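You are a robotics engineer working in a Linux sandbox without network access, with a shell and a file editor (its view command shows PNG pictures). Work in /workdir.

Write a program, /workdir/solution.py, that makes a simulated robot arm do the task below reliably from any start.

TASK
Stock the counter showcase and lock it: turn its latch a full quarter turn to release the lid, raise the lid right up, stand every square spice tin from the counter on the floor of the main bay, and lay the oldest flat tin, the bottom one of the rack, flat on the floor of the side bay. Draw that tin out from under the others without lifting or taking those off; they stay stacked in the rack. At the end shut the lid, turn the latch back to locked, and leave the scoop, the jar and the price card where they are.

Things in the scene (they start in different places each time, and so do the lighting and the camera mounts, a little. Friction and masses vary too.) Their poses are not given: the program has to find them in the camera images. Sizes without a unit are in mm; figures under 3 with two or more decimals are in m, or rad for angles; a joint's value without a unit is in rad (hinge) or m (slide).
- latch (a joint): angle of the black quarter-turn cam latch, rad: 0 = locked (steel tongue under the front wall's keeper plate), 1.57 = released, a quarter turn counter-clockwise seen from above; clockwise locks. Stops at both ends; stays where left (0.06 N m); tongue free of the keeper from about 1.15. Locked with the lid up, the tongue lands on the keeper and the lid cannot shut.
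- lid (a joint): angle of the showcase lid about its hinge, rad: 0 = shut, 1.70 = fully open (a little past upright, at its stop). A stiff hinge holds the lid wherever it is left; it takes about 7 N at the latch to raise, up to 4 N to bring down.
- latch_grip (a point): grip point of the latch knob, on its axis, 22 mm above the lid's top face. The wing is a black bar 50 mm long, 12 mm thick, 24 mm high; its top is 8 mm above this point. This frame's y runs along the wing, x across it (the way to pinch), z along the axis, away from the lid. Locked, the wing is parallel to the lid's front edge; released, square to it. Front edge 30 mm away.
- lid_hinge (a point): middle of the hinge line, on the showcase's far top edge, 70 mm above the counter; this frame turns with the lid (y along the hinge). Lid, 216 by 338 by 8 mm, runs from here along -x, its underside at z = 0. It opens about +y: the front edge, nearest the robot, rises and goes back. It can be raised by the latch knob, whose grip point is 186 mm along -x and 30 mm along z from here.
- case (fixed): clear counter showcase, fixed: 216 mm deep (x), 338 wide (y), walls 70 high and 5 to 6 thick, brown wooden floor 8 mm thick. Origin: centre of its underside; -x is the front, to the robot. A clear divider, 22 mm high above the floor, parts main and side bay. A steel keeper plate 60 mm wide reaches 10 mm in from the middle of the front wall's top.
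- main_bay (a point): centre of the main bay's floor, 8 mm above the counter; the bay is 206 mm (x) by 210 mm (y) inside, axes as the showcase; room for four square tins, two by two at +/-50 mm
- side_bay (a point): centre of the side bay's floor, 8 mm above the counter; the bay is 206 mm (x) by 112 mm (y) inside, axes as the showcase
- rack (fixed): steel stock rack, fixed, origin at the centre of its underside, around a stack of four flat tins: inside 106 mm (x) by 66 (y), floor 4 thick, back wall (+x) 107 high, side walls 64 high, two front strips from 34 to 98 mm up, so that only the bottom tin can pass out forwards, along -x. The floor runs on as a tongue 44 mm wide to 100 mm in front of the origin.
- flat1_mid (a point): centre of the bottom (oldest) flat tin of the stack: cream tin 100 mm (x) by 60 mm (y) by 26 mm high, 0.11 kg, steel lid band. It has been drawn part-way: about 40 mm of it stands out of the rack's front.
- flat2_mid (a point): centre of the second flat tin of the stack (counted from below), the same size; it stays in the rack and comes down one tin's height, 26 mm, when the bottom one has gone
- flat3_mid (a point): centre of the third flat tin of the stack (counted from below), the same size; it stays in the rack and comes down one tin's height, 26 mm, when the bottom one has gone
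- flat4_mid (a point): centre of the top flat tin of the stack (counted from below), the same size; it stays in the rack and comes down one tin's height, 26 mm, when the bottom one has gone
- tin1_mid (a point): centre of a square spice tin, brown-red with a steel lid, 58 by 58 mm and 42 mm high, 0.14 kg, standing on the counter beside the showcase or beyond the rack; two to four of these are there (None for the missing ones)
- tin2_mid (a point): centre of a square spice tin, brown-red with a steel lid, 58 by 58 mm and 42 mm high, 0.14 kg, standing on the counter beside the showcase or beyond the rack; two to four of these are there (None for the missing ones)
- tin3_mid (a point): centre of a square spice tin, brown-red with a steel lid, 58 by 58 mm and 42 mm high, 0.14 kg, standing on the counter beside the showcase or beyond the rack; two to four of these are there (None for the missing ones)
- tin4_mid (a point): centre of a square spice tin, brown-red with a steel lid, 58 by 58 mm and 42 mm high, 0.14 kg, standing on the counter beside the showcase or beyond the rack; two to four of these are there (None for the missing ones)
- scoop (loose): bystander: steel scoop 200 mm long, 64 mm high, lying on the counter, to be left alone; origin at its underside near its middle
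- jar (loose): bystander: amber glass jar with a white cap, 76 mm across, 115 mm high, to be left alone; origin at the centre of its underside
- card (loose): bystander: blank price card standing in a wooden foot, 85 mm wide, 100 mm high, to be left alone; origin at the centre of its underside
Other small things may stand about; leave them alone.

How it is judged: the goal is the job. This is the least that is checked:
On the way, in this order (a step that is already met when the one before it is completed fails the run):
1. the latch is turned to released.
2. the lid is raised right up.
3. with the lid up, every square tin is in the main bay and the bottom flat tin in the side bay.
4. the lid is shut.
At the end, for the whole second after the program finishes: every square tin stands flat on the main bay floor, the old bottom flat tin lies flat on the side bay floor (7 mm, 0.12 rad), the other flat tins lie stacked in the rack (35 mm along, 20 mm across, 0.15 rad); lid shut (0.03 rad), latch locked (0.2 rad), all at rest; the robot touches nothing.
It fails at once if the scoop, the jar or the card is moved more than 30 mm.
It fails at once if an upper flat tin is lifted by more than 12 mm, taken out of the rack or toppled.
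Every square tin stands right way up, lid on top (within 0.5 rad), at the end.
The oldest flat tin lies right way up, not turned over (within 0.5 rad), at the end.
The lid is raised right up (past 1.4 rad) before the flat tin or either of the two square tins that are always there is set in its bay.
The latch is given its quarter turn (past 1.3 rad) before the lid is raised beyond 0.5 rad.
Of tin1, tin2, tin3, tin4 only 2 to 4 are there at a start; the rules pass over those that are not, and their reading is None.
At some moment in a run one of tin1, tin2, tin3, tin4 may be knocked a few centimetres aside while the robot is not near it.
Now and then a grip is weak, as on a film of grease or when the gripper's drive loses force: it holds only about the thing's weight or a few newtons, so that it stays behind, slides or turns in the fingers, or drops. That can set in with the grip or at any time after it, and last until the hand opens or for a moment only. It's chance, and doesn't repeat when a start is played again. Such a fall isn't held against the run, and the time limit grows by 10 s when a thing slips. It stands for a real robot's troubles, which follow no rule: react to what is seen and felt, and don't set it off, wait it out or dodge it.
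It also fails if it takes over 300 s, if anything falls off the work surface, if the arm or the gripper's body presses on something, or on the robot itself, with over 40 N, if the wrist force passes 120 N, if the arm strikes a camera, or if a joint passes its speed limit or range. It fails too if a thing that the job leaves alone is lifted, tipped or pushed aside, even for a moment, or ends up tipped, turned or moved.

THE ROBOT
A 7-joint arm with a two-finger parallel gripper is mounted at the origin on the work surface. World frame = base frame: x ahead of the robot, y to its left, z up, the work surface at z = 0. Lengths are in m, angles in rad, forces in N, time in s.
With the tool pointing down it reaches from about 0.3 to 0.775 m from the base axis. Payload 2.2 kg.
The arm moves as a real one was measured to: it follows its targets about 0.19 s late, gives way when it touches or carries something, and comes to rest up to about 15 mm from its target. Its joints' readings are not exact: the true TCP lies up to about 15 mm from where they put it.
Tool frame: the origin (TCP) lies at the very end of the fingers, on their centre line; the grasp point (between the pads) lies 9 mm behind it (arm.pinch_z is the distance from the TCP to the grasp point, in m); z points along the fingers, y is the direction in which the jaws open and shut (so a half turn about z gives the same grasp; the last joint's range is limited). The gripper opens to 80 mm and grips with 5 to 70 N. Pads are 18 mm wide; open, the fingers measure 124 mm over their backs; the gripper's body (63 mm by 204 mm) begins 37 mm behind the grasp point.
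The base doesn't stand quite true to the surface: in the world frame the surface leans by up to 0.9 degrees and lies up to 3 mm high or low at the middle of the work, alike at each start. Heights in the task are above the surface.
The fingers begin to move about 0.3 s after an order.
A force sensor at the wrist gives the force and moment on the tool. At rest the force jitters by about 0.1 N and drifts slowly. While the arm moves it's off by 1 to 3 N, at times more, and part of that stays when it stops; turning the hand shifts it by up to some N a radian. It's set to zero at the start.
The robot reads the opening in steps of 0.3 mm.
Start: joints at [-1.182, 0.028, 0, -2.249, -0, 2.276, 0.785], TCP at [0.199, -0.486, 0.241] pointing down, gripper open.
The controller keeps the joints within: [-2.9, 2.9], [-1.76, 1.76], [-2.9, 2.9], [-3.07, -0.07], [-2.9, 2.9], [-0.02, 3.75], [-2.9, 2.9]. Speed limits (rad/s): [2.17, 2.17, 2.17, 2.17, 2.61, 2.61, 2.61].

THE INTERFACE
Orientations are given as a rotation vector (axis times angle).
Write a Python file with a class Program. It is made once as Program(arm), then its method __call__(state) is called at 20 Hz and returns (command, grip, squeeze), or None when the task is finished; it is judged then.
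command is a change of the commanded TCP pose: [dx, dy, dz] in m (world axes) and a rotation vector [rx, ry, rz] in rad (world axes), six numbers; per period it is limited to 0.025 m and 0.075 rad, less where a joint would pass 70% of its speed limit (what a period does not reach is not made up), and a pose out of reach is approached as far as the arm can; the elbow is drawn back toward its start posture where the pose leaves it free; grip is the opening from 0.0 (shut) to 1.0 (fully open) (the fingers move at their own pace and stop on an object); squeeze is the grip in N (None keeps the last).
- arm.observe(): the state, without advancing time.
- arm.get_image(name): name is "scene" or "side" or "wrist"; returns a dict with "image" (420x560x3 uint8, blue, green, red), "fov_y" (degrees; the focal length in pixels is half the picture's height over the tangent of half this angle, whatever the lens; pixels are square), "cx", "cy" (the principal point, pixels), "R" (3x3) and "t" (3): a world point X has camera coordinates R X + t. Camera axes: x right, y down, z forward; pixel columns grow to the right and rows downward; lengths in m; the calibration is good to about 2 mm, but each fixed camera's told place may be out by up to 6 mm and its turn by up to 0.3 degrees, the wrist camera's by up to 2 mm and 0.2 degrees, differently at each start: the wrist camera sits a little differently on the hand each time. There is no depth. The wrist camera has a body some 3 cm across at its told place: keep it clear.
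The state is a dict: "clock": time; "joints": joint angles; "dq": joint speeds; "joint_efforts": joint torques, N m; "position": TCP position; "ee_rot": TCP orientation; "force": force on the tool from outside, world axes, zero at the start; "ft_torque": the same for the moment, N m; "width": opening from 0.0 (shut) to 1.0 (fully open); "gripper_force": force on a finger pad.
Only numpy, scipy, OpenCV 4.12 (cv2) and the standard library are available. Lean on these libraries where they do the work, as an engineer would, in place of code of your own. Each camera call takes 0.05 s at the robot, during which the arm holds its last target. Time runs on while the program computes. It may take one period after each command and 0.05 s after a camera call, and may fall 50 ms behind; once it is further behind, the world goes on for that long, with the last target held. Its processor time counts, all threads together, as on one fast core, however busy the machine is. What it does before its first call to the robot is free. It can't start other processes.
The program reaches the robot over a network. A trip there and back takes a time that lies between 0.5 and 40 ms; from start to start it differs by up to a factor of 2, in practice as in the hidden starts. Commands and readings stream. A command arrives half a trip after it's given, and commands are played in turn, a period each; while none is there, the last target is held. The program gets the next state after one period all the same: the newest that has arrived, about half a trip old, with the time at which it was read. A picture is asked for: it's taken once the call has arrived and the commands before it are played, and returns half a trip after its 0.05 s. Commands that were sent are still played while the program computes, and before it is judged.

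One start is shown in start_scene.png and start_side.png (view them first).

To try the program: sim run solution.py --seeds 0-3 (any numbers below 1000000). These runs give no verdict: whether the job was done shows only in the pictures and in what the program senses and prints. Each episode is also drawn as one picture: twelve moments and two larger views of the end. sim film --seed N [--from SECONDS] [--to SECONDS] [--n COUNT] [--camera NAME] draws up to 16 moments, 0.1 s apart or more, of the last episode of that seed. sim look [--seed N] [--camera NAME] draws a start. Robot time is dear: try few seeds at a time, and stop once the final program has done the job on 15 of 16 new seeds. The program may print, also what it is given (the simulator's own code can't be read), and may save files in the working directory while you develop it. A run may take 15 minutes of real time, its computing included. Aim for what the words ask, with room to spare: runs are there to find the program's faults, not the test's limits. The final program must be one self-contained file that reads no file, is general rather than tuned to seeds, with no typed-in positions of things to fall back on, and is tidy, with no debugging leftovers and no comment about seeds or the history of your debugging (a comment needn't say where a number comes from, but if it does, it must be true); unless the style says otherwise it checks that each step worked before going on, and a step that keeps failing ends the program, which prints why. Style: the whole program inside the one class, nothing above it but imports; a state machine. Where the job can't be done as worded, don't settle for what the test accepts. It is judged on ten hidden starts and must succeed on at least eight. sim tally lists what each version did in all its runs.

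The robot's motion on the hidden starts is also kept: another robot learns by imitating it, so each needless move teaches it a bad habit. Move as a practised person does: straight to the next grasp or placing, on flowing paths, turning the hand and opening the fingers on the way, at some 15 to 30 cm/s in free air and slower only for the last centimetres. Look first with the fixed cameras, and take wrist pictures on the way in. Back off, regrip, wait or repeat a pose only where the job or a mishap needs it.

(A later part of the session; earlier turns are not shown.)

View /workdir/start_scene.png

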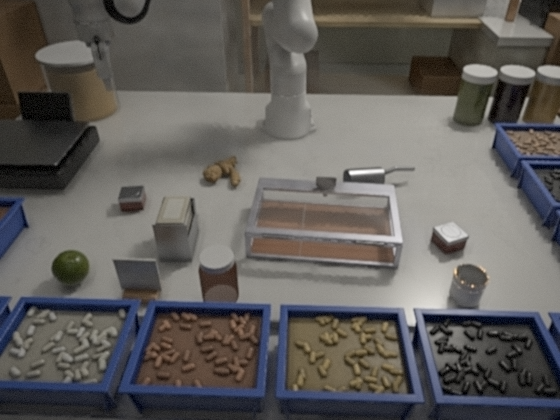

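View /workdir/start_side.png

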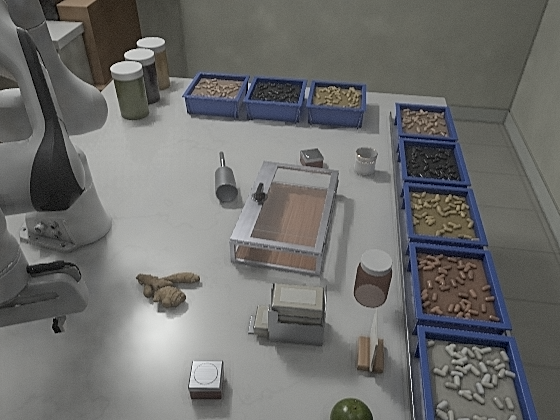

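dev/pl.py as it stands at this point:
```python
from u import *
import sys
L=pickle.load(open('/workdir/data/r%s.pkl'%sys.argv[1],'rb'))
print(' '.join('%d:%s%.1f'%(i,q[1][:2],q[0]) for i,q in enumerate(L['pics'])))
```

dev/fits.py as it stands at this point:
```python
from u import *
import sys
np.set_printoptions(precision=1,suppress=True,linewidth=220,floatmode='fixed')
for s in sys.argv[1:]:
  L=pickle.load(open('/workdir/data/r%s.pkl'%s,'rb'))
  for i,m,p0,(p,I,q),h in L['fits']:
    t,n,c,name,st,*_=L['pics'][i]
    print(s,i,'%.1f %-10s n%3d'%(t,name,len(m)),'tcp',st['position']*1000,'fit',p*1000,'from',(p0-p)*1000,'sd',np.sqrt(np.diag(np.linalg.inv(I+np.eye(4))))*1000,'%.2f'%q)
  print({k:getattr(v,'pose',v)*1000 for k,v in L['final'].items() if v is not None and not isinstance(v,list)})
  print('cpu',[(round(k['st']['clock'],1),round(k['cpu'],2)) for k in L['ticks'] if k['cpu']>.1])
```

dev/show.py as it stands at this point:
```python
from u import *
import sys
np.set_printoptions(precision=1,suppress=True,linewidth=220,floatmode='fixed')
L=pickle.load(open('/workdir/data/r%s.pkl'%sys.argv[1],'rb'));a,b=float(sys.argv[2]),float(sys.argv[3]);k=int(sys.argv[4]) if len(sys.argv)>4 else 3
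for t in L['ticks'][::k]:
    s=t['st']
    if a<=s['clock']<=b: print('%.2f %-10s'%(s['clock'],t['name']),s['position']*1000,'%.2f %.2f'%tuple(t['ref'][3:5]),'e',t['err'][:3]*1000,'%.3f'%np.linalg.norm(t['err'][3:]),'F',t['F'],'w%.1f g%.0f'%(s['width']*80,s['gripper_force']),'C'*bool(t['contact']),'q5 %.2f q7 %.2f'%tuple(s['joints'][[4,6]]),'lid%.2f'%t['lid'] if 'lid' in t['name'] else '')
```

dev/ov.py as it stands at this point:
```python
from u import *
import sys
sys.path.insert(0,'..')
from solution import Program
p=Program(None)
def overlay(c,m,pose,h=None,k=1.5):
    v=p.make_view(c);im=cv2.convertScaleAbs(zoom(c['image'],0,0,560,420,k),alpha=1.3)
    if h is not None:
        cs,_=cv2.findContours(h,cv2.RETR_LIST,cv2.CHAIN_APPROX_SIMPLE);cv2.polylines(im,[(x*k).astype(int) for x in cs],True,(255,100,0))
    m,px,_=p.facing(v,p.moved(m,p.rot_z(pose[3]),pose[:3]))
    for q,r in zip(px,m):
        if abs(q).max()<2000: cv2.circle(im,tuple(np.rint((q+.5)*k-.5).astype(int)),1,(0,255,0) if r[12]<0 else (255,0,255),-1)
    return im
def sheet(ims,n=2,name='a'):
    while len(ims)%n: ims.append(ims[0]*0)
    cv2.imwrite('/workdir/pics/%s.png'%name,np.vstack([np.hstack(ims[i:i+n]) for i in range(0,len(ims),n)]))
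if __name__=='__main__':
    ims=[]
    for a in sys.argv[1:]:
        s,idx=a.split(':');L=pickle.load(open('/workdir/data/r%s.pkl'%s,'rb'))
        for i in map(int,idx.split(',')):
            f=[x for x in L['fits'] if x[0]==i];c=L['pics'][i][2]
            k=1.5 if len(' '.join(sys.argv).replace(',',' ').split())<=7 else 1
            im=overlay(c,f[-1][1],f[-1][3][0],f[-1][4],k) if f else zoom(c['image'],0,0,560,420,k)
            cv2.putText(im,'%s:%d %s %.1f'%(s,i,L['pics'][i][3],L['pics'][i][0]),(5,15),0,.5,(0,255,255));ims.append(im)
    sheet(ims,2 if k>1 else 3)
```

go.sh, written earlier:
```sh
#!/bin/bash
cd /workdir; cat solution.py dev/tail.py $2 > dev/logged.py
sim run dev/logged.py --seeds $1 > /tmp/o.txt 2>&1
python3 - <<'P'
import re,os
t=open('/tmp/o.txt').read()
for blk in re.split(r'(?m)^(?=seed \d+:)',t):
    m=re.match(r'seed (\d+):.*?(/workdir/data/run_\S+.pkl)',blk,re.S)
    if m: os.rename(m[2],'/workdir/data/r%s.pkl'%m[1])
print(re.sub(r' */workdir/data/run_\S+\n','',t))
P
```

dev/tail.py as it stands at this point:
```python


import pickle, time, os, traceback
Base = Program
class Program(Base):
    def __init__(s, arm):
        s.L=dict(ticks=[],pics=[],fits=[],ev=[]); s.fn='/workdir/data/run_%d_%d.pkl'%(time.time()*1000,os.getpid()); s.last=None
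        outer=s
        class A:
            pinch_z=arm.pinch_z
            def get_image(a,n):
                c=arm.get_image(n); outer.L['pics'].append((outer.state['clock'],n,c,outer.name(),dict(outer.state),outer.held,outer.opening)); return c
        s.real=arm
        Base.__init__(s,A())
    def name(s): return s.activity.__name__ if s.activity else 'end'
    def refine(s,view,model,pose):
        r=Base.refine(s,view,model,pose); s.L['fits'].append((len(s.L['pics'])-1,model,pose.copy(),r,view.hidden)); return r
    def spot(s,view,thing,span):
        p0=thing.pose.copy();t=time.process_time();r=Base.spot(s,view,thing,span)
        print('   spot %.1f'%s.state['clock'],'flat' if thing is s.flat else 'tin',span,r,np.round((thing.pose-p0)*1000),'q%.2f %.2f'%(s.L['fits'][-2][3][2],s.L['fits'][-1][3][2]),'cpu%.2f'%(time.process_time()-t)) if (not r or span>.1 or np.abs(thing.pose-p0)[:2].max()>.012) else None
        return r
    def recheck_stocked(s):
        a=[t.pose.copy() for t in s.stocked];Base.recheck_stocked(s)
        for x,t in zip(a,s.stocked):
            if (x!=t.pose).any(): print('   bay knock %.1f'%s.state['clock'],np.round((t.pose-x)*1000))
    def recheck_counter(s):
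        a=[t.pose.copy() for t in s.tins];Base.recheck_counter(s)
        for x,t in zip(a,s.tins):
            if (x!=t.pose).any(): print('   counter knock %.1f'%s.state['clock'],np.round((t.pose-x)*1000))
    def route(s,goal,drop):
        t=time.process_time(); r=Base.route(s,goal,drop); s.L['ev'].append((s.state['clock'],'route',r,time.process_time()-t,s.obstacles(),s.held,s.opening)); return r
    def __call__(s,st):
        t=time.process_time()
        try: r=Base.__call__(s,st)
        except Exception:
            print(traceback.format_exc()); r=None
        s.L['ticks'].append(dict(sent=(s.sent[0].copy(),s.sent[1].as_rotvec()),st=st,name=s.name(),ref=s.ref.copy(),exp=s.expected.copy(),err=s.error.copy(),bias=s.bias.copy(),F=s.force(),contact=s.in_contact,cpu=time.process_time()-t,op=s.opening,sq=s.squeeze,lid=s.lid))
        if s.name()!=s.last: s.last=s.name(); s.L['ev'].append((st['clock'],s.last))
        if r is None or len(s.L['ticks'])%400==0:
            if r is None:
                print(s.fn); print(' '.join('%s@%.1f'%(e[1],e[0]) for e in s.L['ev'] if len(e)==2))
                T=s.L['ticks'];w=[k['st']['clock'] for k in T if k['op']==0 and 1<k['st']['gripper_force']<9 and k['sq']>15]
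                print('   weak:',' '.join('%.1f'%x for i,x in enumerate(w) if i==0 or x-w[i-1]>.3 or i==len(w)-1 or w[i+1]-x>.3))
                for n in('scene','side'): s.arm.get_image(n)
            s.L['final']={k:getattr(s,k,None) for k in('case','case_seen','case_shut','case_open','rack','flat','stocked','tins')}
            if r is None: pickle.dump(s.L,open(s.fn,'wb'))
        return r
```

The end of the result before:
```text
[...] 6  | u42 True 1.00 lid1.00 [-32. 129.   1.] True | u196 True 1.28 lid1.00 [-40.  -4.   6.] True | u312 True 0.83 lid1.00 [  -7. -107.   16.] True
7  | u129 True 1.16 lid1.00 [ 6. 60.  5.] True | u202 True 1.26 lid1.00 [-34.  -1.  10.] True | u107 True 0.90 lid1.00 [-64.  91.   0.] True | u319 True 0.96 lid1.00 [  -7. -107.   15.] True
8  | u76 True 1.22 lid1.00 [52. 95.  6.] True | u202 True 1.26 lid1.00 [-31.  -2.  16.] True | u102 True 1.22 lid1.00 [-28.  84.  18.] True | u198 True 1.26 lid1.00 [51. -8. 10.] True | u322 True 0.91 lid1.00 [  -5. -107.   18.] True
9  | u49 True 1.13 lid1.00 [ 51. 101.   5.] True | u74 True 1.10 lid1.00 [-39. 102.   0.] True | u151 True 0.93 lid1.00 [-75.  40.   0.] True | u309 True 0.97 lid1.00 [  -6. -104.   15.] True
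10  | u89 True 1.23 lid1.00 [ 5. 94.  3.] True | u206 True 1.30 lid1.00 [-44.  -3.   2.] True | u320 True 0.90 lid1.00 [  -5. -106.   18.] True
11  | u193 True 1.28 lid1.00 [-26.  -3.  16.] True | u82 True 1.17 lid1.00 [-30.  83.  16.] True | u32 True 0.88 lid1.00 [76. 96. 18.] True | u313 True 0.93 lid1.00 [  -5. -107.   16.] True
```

```bash
cd /workdir/dev; sed -i 's/in_picture = 30 < \(.*\) - 30$/in_picture = 40 < \1 - 40/' ../solution.py
sed -i 's/def spot(s,view,thing,span):/def spot(s,view,thing,span,storeys=1):/; s/Base.spot(s,view,thing,span)/Base.spot(s,view,thing,span,storeys)/' tail.py
cat > drop.py <<'E'

Logged = Program
class Program(Logged):
    def __call__(s,st):
        r=Logged.__call__(s,st)
        if r is None: return r
        d=s.__dict__.setdefault('dropped',{})
        if s.name()=='place' and s.held:
            k=id(s.target)
            if k not in d:
                far=np.linalg.norm(s.to_local(s.case.pose,s.position())[:2]-s.slot[:2])
                d[k]=st['clock']+np.random.default_rng().uniform(.3,1.0+far/.3)
            if 0<st['clock']-d[k]<.25:
                if st['clock']-d[k]<.06: print('   DROP %.1f'%st['clock'],np.round(s.to_local(s.case.pose,s.ref[:3])*1000))
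                return r[0],.063/.08,r[2]
        return r
E
./go.sh 12-15 drop.py | grep -v drawn
```

```text
seed 12: ran (65.73 s, 0.24 s of it while the program computed)
  peaks (forces smoothed over 0.04 s; joint_speed as a share of its limit): {'wrist_N': 19.83, 'joint_speed': 0.56}
  printed:
       counter knock 17.0 [70.  5.  0.  0.]
       spot 22.3 tin 0.07 False [0. 0. 0. 0.] q0.71 0.67 cpu0.02
       spot 31.6 tin 0.07 False [0. 0. 0. 0.] q0.91 0.98 cpu0.01
       spot 31.6 tin 0.07 False [0. 0. 0. 0.] q0.91 0.98 cpu0.01
       spot 32.0 tin 0.07 False [0. 0. 0. 0.] q0.98 0.87 cpu0.03
    The showcase is stocked and locked.
    survey@0.0 grasp_knob@0.0 turn_latch@4.9 swing_lid@6.7 grasp_tin@9.5 place@13.7 grasp_tin@17.4 place@20.8 grasp_tin@25.3 place@29.4 grasp_tin@34.6 place@38.7 draw_flat@43.8 shift_grip@49.9 place@51.1 grasp_knob@55.1 swing_lid@58.6 turn_latch@60.8 finish@62.7 end@64.1
       weak: 4.9 13.7
seed 13: ran (69.03 s, 0.38 s of it while the program computed)
  peaks (forces smoothed over 0.04 s; joint_speed as a share of its limit): {'wrist_N': 18.32, 'joint_speed': 0.58}
  printed:
       spot 22.0 tin 0.07 False [0. 0. 0. 0.] q0.62 0.81 cpu0.02
       spot 22.3 tin 0.07 False [0. 0. 0. 0.] q0.81 0.93 cpu0.01
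       spot 30.9 tin 0.07 False [0. 0. 0. 0.] q0.87 0.87 cpu0.01
       spot 30.9 tin 0.07 False [0. 0. 0. 0.] q0.87 0.87 cpu0.01
       spot 31.2 tin 0.07 False [0. 0. 0. 0.] q0.87 0.82 cpu0.02
    50.8 s: a tin slipped from the fingers; trying again.
       spot 51.8 flat 0.12 True [ -3.  -2. -27. -10.] q0.53 0.62 cpu0.19
       spot 59.7 tin 0.08 True [ 9. 27. -9. 70.] q0.85 0.76 cpu0.02
    The showcase is stocked and locked.
    survey@0.0 grasp_knob@0.0 turn_latch@5.0 swing_lid@6.8 grasp_tin@9.7 place@13.9 grasp_tin@17.8 place@20.9 grasp_tin@24.5 place@28.7 grasp_tin@33.4 place@37.7 draw_flat@42.8 shift_grip@49.0 place@50.2 find_target@50.8 grasp_flat@51.8 place@54.2 grasp_knob@58.3 swing_lid@61.9 turn_latch@64.1 finish@66.0 end@67.4
       weak: 5.0 50.2 50.7 54.2
seed 14: ran (65.6 s, 0.28 s of it while the program computed)
  peaks (forces smoothed over 0.04 s; joint_speed as a share of its limit): {'wrist_N': 18.49, 'joint_speed': 0.59}
  printed:
       spot 22.6 tin 0.07 False [0. 0. 0. 0.] q0.69 0.94 cpu0.02
       spot 23.0 tin 0.07 False [0. 0. 0. 0.] q0.94 0.68 cpu0.02
       spot 31.6 tin 0.07 False [0. 0. 0. 0.] q0.73 0.97 cpu0.01
       spot 31.6 tin 0.07 False [0. 0. 0. 0.] q0.73 0.97 cpu0.01
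       spot 31.9 tin 0.07 False [0. 0. 0. 0.] q0.97 0.91 cpu0.01
       spot 31.9 tin 0.07 False [0. 0. 0. 0.] q0.97 0.91 cpu0.01
       spot 40.9 tin 0.07 False [0. 0. 0. 0.] q0.77 0.64 cpu0.01
       spot 56.3 tin 0.08 True [  8. -14.   5.   0.] q0.68 0.34 cpu0.02
       spot 56.4 tin 0.08 True [-18.  18.   9.   0.] q0.34 0.35 cpu0.01
    The showcase is stocked and locked.
    survey@0.0 grasp_knob@0.0 turn_latch@4.9 swing_lid@6.8 grasp_tin@9.6 place@13.9 grasp_tin@18.1 place@21.3 grasp_tin@25.2 place@29.4 grasp_tin@34.3 place@38.5 draw_flat@43.4 shift_grip@50.0 place@51.2 grasp_knob@54.9 swing_lid@58.5 turn_latch@60.8 finish@62.6 end@64.0
       weak: 4.9 51.1
seed 15: ran (70.3 s, 0.27 s of it while the program computed)
  peaks (forces smoothed over 0.04 s; joint_speed as a share of its limit): {'wrist_N': 18.66, 'joint_speed': 0.59}
  printed:
    18.8 s: a square tin was missed; trying again.
       spot 20.7 tin 0.12 True [ 16. -15.   9.  -0.] q0.58 0.76 cpu0.05
       spot 24.4 tin 0.07 False [0. 0. 0. 0.] q0.64 0.70 cpu0.02
       spot 24.7 tin 0.07 False [0. 0. 0. 0.] q0.70 0.97 cpu0.02
       spot 33.2 tin 0.07 False [0. 0. 0. 0.] q0.58 0.92 cpu0.01
       spot 33.2 tin 0.07 False [0. 0. 0. 0.] q0.58 0.92 cpu0.01
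       spot 33.6 tin 0.07 False [0. 0. 0. 0.] q0.92 0.85 cpu0.02
       spot 42.7 tin 0.07 False [0. 0. 0. 0.] q0.85 0.33 cpu0.02
       spot 43.0 tin 0.07 False [0. 0. 0. 0.] q0.32 0.82 cpu0.01
       spot 58.0 tin 0.08 True [  2. -14.   5. -70.] q0.37 0.33 cpu0.01
    60.0 s: the latch knob was missed; trying again.
    62.2 s: the latch knob was missed; trying again.
    64.4 s: the latch knob was missed; trying again.
    66.5 s: the latch knob was missed; trying again.
    Giving up: the latch knob was missed, 5 times.
    survey@0.0 grasp_knob@0.0 turn_latch@4.9 swing_lid@6.8 grasp_tin@9.6 place@13.7 grasp_tin@18.2 find_target@18.8 grasp_tin@20.7 place@23.1 grasp_tin@26.8 place@31.0 grasp_tin@35.6 place@39.9 draw_flat@45.1 shift_grip@51.6 place@52.8 grasp_knob@56.5 find_knob@60.0 grasp_knob@61.5 find_knob@62.2 grasp_knob@63.3 find_knob@64.4 grasp_knob@65.5 find_knob@66.5 grasp_knob@67.6 end@68.7
       weak: 4.9 52.8
4 run

cat: drop.py: No such file or directory
```

```bash
cd /workdir/dev; python3 pl.py 15; python3 fits.py 15 | grep -E " (1[7-9]|20|5[89]|6.)\.[0-9] |case"; python3 show.py 15 17.8 19 2; python3 show.py 15 58.6 62.4 3
```

```text
0:sc0.0 1:si0.0 2:wr0.0 3:wr3.2 4:wr3.4 5:wr11.8 6:wr12.0 7:wr15.2 8:wr15.8 9:sc17.8 10:wr20.7 11:wr20.8 12:wr21.6 13:sc22.6 14:si22.6 15:wr24.4 16:wr24.7 17:sc26.4 18:wr29.0 19:wr29.4 20:sc30.4 21:si30.4 22:wr33.2 23:wr33.6 24:sc35.2 25:wr37.9 26:wr38.3 27:sc39.3 28:si39.3 29:wr42.7 30:wr43.0 31:wr47.7 32:wr47.9 33:wr51.6 34:wr54.1 35:wr54.5 36:wr57.7 37:wr58.4 38:wr61.5 39:wr61.6 40:wr63.3 41:wr64.1 42:wr65.5 43:wr66.2 44:wr67.6 45:wr68.4 46:sc68.7 47:si68.7
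15 7 15.2 place      n120 tcp [518.2 297.6 129.2] fit [560.0 120.9   4.7 -52.8] from [ -3.2   0.4   0.1 -35.5] sd [ 67.4 284.5 956.3   2.9] 0.69
15 10 20.7 find_target n 40 tcp [553.6 398.1 170.4] fit [577.9 381.9  14.4  98.5] from [ 2.3 -1.5 -4.7  0.0] sd [   0.5    0.2    1.1 1000.0] 0.76
15 11 20.8 grasp_tin  n 48 tcp [555.9 399.3 173.1] fit [579.9 380.9   8.5  94.7] from [-2.1  1.0  5.9  3.8] sd [0.4 0.2 0.9 8.1] 0.87
15 11 20.8 grasp_tin  n 40 tcp [555.9 399.3 173.1] fit [577.7 381.8  14.4  94.7] from [ 2.3 -0.8 -5.9  0.0] sd [   0.5    0.2    1.2 1000.0] 0.77
15 23 33.6 place      n120 tcp [498.5  69.5 145.4] fit [ 541.5  113.9    4.7 -107.7] from [ 0.1 -1.2  0.5 -1.5] sd [507.1 400.3 762.9   2.6] 0.85
15 35 54.5 place      n120 tcp [499.1 -27.5 131.8] fit [542.4 116.5   5.2 -83.5] from [ 0.2 -0.9 -0.0  4.0] sd [571.3  65.7 818.0   6.9] 0.92
15 36 57.7 grasp_knob n 40 tcp [553.1  46.4 262.4] fit [ 525.3  110.1   60.8 -122.3] from [-11.6   7.4 -32.6   0.0] sd [   1.1    0.7    2.5 1000.0] 0.36
15 37 58.4 grasp_knob n160 tcp [680.9  87.9 329.9] fit [529.4 104.1  -0.3 -73.7] from [ 1.8  0.9  2.9 -7.9] sd [0.6 1.3 1.3 8.0] 0.40
15 39 61.6 grasp_knob n160 tcp [691.9  92.3 320.4] fit [ 521.3  110.5  -12.1 -113.9] from [ 1.4 -5.4  2.5 33.1] sd [0.6 1.4 1.2 9.5] 0.36
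15 41 64.1 grasp_knob n160 tcp [689.6  93.5 317.3] fit [513.6 101.9 -11.6 -50.8] from [  0.4   4.3  -0.9 -34.3] sd [0.6 1.3 1.0 8.2] 0.38
15 43 66.2 grasp_knob n160 tcp [688.1  93.9 314.1] fit [512.6 106.1 -13.9 -74.9] from [-0.4 -0.4 -0.9 -2.9] sd [0.7 1.4 1.2 9.0] 0.30
15 45 68.4 grasp_knob n160 tcp [685.4  94.4 306.7] fit [ 511.7  111.9  -17.9 -119.2] from [ 1.6 -6.6  4.1 41.8] sd [0.6 1.5 1.1 9.9] 0.31
{'case': array([544.1, 117.5,  10.2, -85.2]), 'case_seen': array([538.9, 120.7,   0.0, -95.4]), 'case_shut': array([547.6, 115.3,   3.0, -81.6]), 'case_open': array([513.1, 106.8, -14.2, -84.9]), 'rack': array([ 604.8, -233.0,    0.0,   -8.4]), 'flat': array([528.7,  13.7,  22.2, -16.0])}
17.82 place      [610.4 214.7  43.5] 3.08 0.00 e [-0.2 -0.1  0.0] 0.017 F [-0.9 -0.3  3.6] w57.3 g36 C q5 -0.12 q7 -1.89 
18.02 place      [611.6 214.6  44.2] 3.08 0.00 e [-1.4 -0.0 -0.7] 0.015 F [-0.3  0.3  0.1] w57.3 g36 C q5 -0.11 q7 -1.89 
18.12 place      [612.7 214.1  44.9] 3.08 0.00 e [-2.5  0.5 -1.3] 0.014 F [-0.2  0.3  0.2] w57.3 g36 C q5 -0.11 q7 -1.89 
18.22 grasp_tin  [613.7 213.5  45.4] 3.08 0.00 e [-3.5  1.1 -1.9] 0.014 F [-4.5 -7.3  2.5] w63.6 g6  q5 -0.11 q7 -1.89 
18.32 grasp_tin  [614.6 210.3  45.1] 3.08 0.00 e [-4.4  4.4 -1.6] 0.015 F [0.8 1.2 0.3] w67.4 g0  q5 -0.11 q7 -1.89 
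18.42 grasp_tin  [614.9 210.6  45.4] 3.08 0.00 e [-4.7  4.0 -1.9] 0.015 F [-0.6 -0.8 -0.5] w67.9 g1  q5 -0.10 q7 -1.89 
18.52 grasp_tin  [614.9 210.9  45.6] 3.08 0.00 e [-4.7  3.7 -0.6] 0.014 F [-0.8 -0.7 -1.6] w67.9 g2  q5 -0.10 q7 -1.89 
18.62 grasp_tin  [616.1 212.0  49.8] 3.06 0.00 e [-5.9  2.6  1.4] 0.016 F [-0.5 -1.2 -0.7] w70.7 g2  q5 -0.09 q7 -1.90 
18.72 grasp_tin  [618.3 213.8  63.1] 2.98 0.00 e [-8.2  0.9  1.5] 0.020 F [1.0 1.6 0.0] w78.2 g0  q5 -0.09 q7 -1.90 
18.82 find_target [618.8 215.0  83.3] 3.08 0.00 e [ -0.5  -1.2 -18.4] 0.018 F [0.7 0.9 0.7] w79.7 g0  q5 -0.08 q7 -1.90 
18.92 find_target [619.3 219.9 105.1] 3.08 0.00 e [ -0.9  -6.1 -40.3] 0.029 F [-0.9  2.2  3.7] w80.0 g0  q5 -0.07 q7 -1.89 
58.67 grasp_knob [701.0  91.9 303.7] -0.08 0.00 e [ 4.5 -0.4 11.7] 0.008 F [ 0.9  0.1 -1.7] w44.0 g0  q5 -0.02 q7 1.01 
58.83 grasp_knob [700.4  92.7 291.5] -0.08 0.00 e [ 1.4 -1.0  9.4] 0.024 F [-0.0 -0.2 -0.9] w44.0 g0  q5 -0.02 q7 1.01 
58.98 grasp_knob [700.1  93.9 283.5] -0.08 0.00 e [-2.0 -2.2  6.7] 0.022 F [-0.8 -0.5 -0.9] w44.0 g0  q5 -0.02 q7 1.01 
59.12 grasp_knob [700.2  94.6 273.8] -0.08 0.00 e [-4.8 -2.8  3.8] 0.014 F [-0.1  0.0 -1.0] w44.0 g0  q5 -0.02 q7 1.01 
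59.27 grasp_knob [698.9  94.7 263.1] -0.08 0.00 e [-4.3 -2.9  4.0] 0.011 F [ 0.1 -0.2 -1.4] w44.0 g0  q5 -0.02 q7 1.01 
59.42 grasp_knob [696.9  94.7 254.2] -0.08 0.00 e [-2.7 -2.9  3.0] 0.011 F [-0.8 -0.4 -1.3] w44.0 g0  q5 -0.02 q7 1.01 
59.58 grasp_knob [696.3  94.5 250.8] -0.08 0.00 e [-2.2 -2.7  0.5] 0.010 F [-0.2  0.2 -1.1] w44.0 g0  q5 -0.02 q7 1.01 
59.73 grasp_knob [696.3  93.7 251.4] -0.08 0.00 e [-2.2 -1.9 -0.6] 0.006 F [-0.5 -0.0 -1.0] w41.2 g0 C q5 -0.02 q7 1.01 
59.88 grasp_knob [695.7  92.8 252.1] -0.08 0.00 e [-1.7 -1.0 -1.3] 0.004 F [ 0.7  1.7 -2.0] w28.2 g10 C q5 -0.02 q7 1.01 
60.02 find_knob  [695.8  92.9 252.1] -0.08 0.00 e [-0.0  0.0 -0.0] 0.003 F [ 0.2  0.5 -1.0] w28.2 g10 C q5 -0.02 q7 1.01 
60.17 find_knob  [695.8  92.9 252.1] -0.08 0.00 e [-0.0 -0.0 -0.1] 0.003 F [ 0.4  0.1 -1.4] w28.2 g10 C q5 -0.02 q7 1.01 
60.33 find_knob  [695.8  92.9 252.1] -0.08 0.00 e [-0.0 -0.0 -0.1] 0.002 F [ 0.3  0.3 -1.3] w28.4 g8 C q5 -0.02 q7 1.01 
60.48 find_knob  [695.8  92.7 252.3] -0.08 0.00 e [-0.1  0.2 -0.2] 0.002 F [-0.2 -0.1 -1.3] w39.7 g0  q5 -0.02 q7 1.01 
60.62 find_knob  [695.9  92.7 252.8] -0.08 0.00 e [-0.1  0.1 -0.8] 0.002 F [-0.3  0.1 -1.5] w43.7 g0  q5 -0.02 q7 1.01 
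60.77 find_knob  [696.5  92.9 258.4] -0.08 0.00 e [-0.8  0.0 -2.6] 0.009 F [-0.2 -0.2 -2.4] w44.0 g0  q5 -0.02 q7 1.01 
60.92 find_knob  [696.5  92.7 277.6] -0.08 0.00 e [-0.8  0.2 -4.4] 0.016 F [ 0.0  0.3 -2.3] w44.0 g0  q5 -0.02 q7 1.01 
61.08 find_knob  [695.1  92.3 305.2] -0.08 0.00 e [ 0.6  0.6 -5.1] 0.017 F [-0.8  0.0  0.6] w44.0 g0  q5 -0.02 q7 1.01 
61.23 find_knob  [694.2  92.4 321.1] -0.08 0.00 e [ 1.6  0.5 -3.6] 0.019 F [-0.7 -0.1 -0.1] w44.0 g0  q5 -0.02 q7 1.01 
61.38 find_knob  [693.5  92.6 322.1] -0.08 0.00 e [ 2.2  0.3 -0.3] 0.016 F [-0.5  0.2 -1.2] w44.0 g0  q5 -0.02 q7 1.01 
61.62 grasp_knob [691.9  92.3 320.4] -0.08 0.00 e [3.9 0.6 1.7] 0.005 F [-0.2  0.3 -0.4] w44.0 g0  q5 -0.02 q7 1.01 
61.86 grasp_knob [692.4  92.3 319.9] -0.08 0.00 e [ 2.4  0.6 -1.4] 0.003 F [ 0.0  0.1 -0.2] w44.0 g0  q5 -0.02 q7 1.01 
62.01 grasp_knob [691.2  92.7 313.7] -0.08 0.00 e [ 1.6  0.3 -1.5] 0.007 F [-0.2  0.1  0.7] w44.0 g0  q5 -0.01 q7 1.01 
62.16 grasp_knob [688.9  93.2 297.3] -0.08 0.00 e [ 1.3 -0.1  3.0] 0.020 F [-0.5 -0.2 -0.3] w44.0 g0  q5 -0.01 q7 1.01 
62.31 find_knob  [689.4  93.6 292.6] -0.08 0.00 e [-0.5 -0.4  4.7] 0.011 F [-6.2 -0.6 24.8] w44.0 g13  q5 -0.01 q7 1.01
```

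```bash
cd /workdir/dev; python3 ov.py 15:7,8,37,39,41,45
```

View /workdir/pics/a.png

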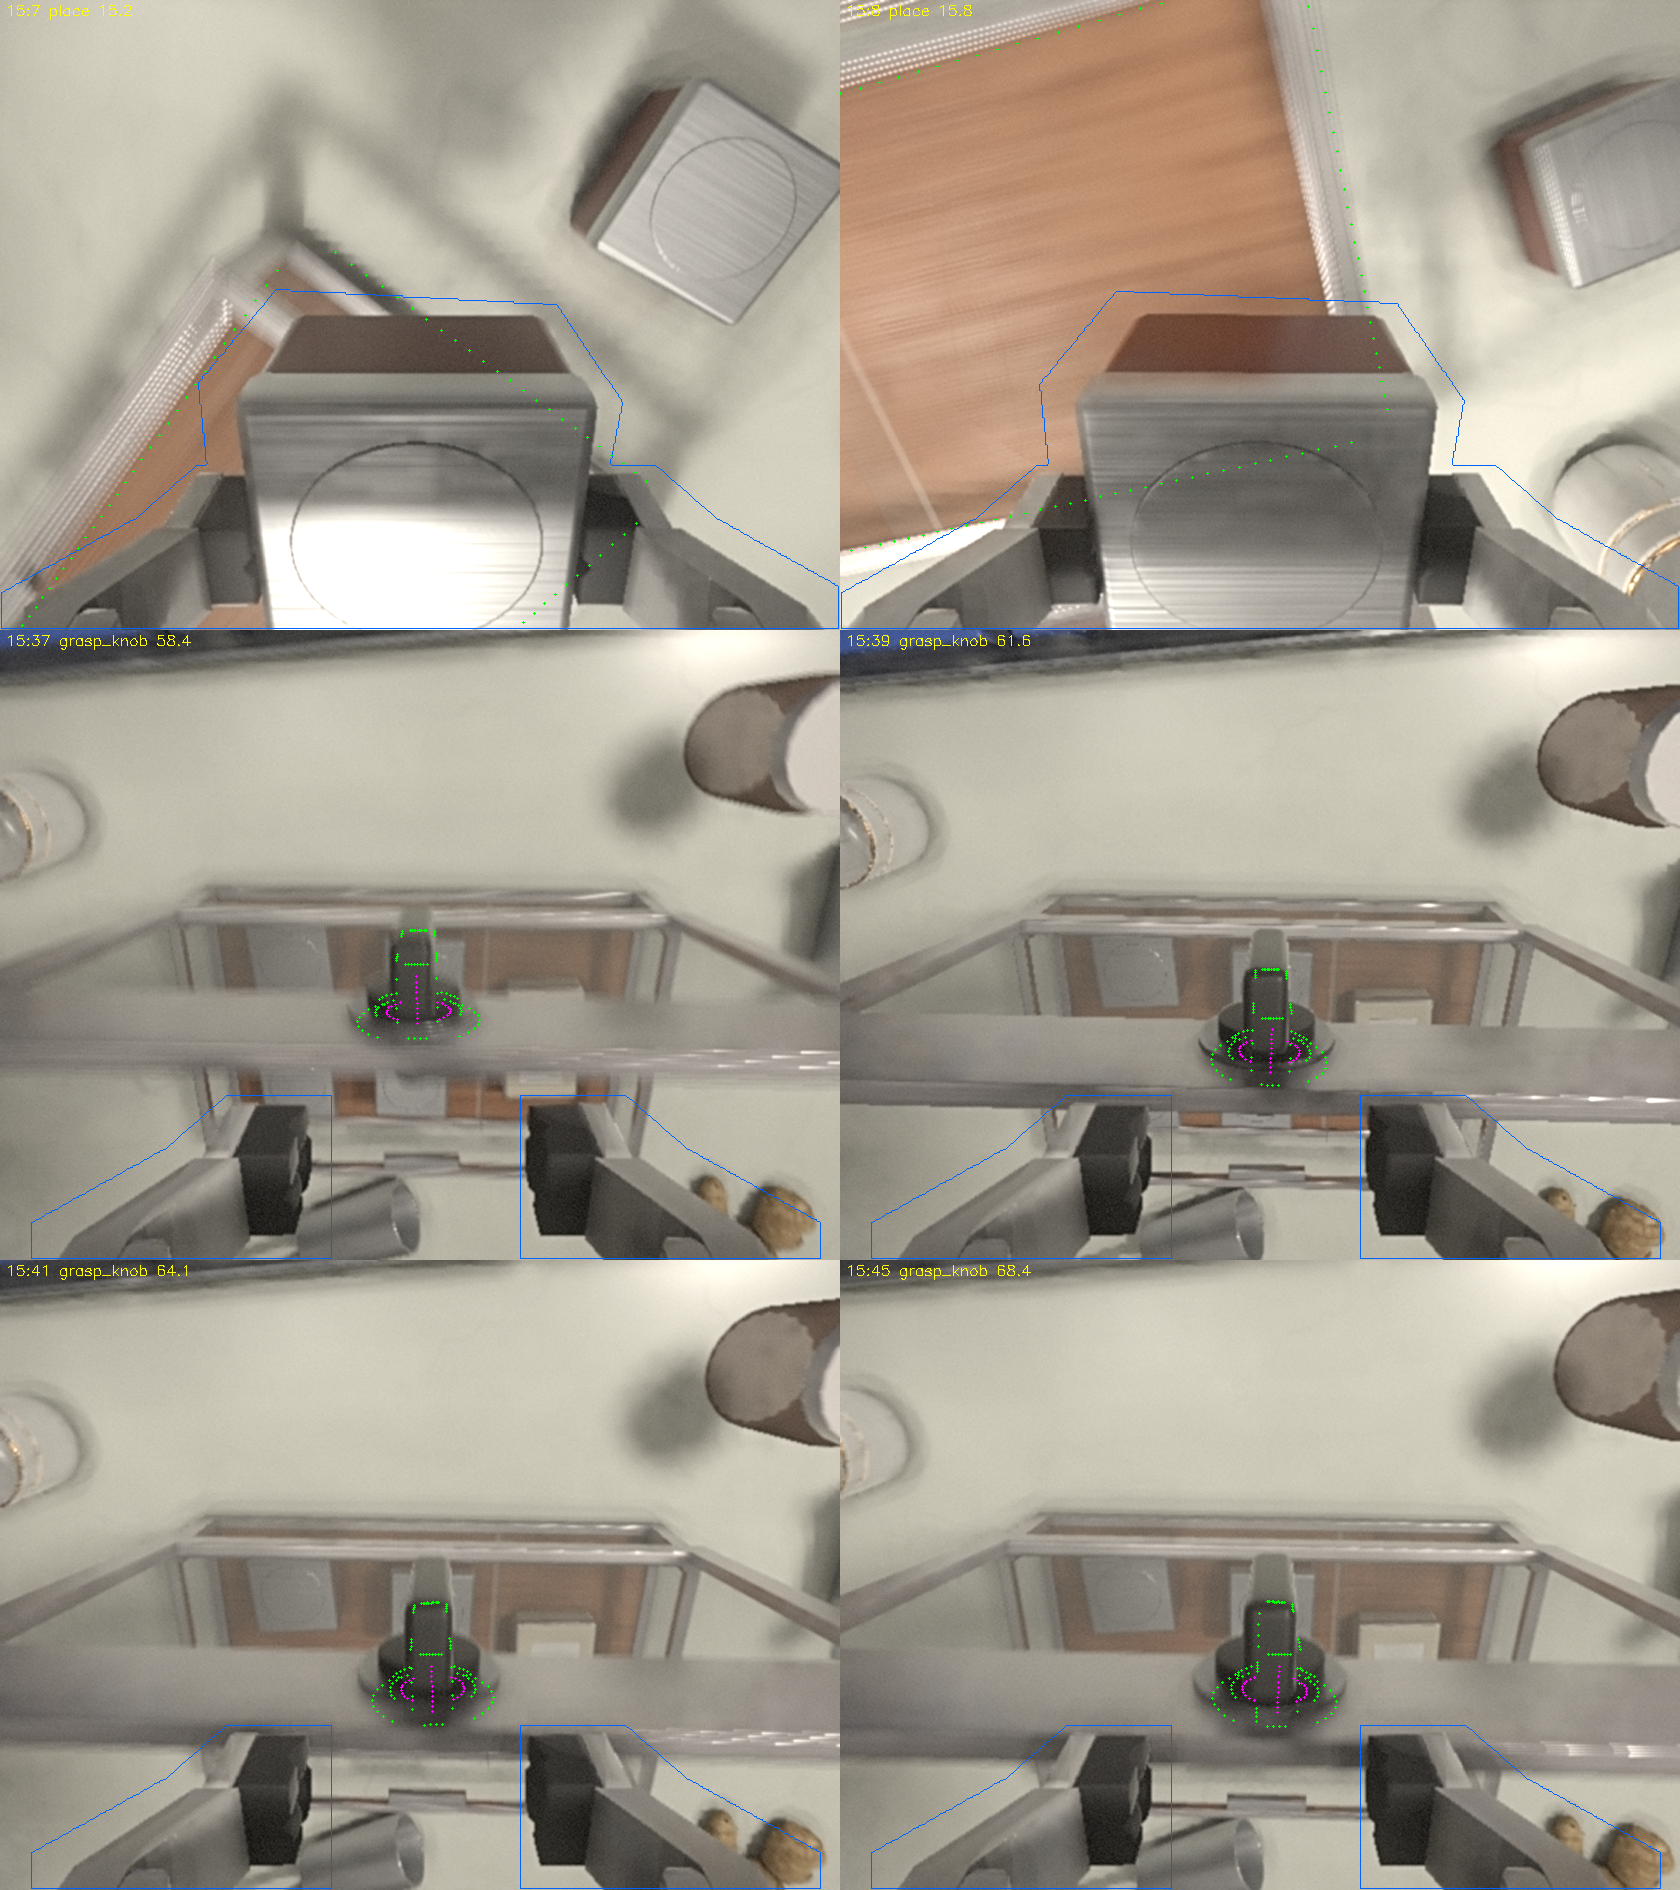

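```bash
cd /workdir/dev; cat > m10.py <<'E'
from ov import *
from types import SimpleNamespace as NS
np.set_printoptions(precision=0,suppress=True,linewidth=220,floatmode='fixed')
p.arm=NS(pinch_z=.009)
bay=p.rectangle(p.BAY_X,p.BAY_Y,p.FLOOR_H,24,36,p.TINT,True);bay[:,6:12]*=-1;bay[:,[8,11]]=-.1
for s in range(2,16):
    L=pickle.load(open('/workdir/data/r%d.pkl'%s,'rb'));F=L['final']
    neutral=p.make_view(L['pics'][2][2]).typical;o=''
    for i,m,p0,(pp,I,q),h in L['fits']:
        if len(m)!=120: continue
        v=p.make_view(L['pics'][i][2],neutral);v.hidden=h
        t=NS(pose=np.r_[F['case_shut'].pose[:2],F['case'].pose[2],F['case_shut'].pose[3]],spread=np.diag([.004,.004,.0015,.005])**2);a=t.pose.copy()
        r=p.sight(v,t,bay,(.008,.008,0),0)
        o+=' %s'%(((t.pose-a)*1000)[[0,1,3]] if r else '-')
    print(s,o)
    T=[k for k in L['ticks'] if k['name']=='swing_lid' and k['st']['clock']<15]
    stop=[k for k in T if k['op']>0][0]
    p.case_shut=F['case_shut'];p.case_open=NS(pose=F['case_shut'].pose.copy())
    mem=p.case_open.pose+np.r_[stop['st']['position']-p.knob_pose(1.7,np.pi/2)[:3],0];o=''
    for i,q in enumerate(L['pics']):
        if q[3] in('grasp_knob','find_knob') and q[4]['position'][2]>.29:
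            v=p.make_view(q[2],neutral)
            A=np.arange(1.4,1.81,.02)
            sc=[p.search([v],p.lid_model(a,np.pi/2),mem,(.004,.006,0),.002,[0],2)[1] for a in A]
            o+=' %d:%.2f(%.2f)'%(i,A[np.argmax(sc)],max(sc))
    print('      mem',(mem-F['case_shut'].pose)*1000,o)
E
python3 m10.py
```

```text
2  - - - [ 9. -9. 10.] [-0. -3. -6.] [ 0. -3. -9.] [ 1. -3. -2.] [ 1. -2.  9.] - -
      mem [ -4. -10.   9.   0.]  41:1.72(0.60) 42:1.68(0.58)
3  - - - [ 1. -4. -5.] - -
      mem [ -1. -10.   5.   0.]  27:1.70(0.56) 28:1.66(0.58)
4  - - [ 1. -3. -4.] [  2.  -2. -10.] [ 2. -5.  6.] [ 4. -4.  6.] - -
      mem [ -1. -11.   5.   0.]  37:1.70(0.52) 38:1.66(0.59) 39:1.66(0.59) 40:1.66(0.59) 41:1.66(0.57) 42:1.66(0.59)
5  - - [ 8. -8.  4.] [ 5. -8.  8.] [ 2. -3. -5.] [  2.  -4. -11.] [ 3. -5.  6.] [ 4. -3.  5.] - -
      mem [ -4. -10.   6.   0.]  45:1.72(0.71) 46:1.68(0.58)
6  - - - [ 0. -2.  9.] - -
      mem [  1. -10.   5.   0.]  24:1.66(0.65) 25:1.66(0.65)
7  - - [-1. -3. -2.] [ 0. -3. -7.] [ 2. -5.  7.] [ 2. -2.  5.] - -
      mem [  1. -11.   5.   0.]  31:1.66(0.52)
8  - - - [ 9. -9.  7.] [ 0. -2. -5.] [  1.  -3. -10.] [ 1. -5.  6.] [ 2. -3.  6.] - -
      mem [  1. -10.   5.   0.]  38:1.66(0.57)
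9  - - - - - [ 2. -3. -5.] - -
      mem [ 0. -9.  6.  0.]  31:1.66(0.58) 32:1.68(0.61)
10  - - [ 1. -5. -8.] [ 2. -3. -5.] - -
      mem [  2. -11.   6.   0.]  27:1.66(0.61)
11  - - [-1. -1. -9.] [ -2.  -3. -17.] [-0. -4. -1.] [ 1. -3.  6.] - -
      mem [  2. -11.   6.   0.]  40:1.66(0.55)
12  - - - [  6. -10.   5.] [ 2. -3. -2.] [ 2. -3. -9.] [ 4. -5.  5.] [ 5. -3.  5.] - -
      mem [  0. -10.   7.   0.]  36:1.66(0.54)
13  - - - [10. -7.  7.] [ 1. -4. -3.] [ 1. -5. -8.] [ 3. -6.  9.] [ 3. -4.  7.] - -
      mem [  0. -10.   6.   0.]  39:1.66(0.55)
14  - - - [ 8. -9.  5.] [ 2. -3. -4.] [ 3. -2. -8.] [ 5.  0. -2.] [ 4. -4.  7.] - -
      mem [  0. -10.   6.   0.]  36:1.66(0.47)
15  - - - [ 4. -5.  4.] [ -1.   2. -10.] [ -2.   3. -16.] [ 4. -3.  3.] [ 4. -2.  4.] - -
      mem [ -5. -10.   8.   0.]  37:1.66(0.46) 38:1.68(0.48) 39:1.66(0.49) 40:1.68(0.50) 41:1.66(0.48) 42:1.68(0.48) 43:1.66(0.48) 44:1.66(0.51) 45:1.68(0.47)
```

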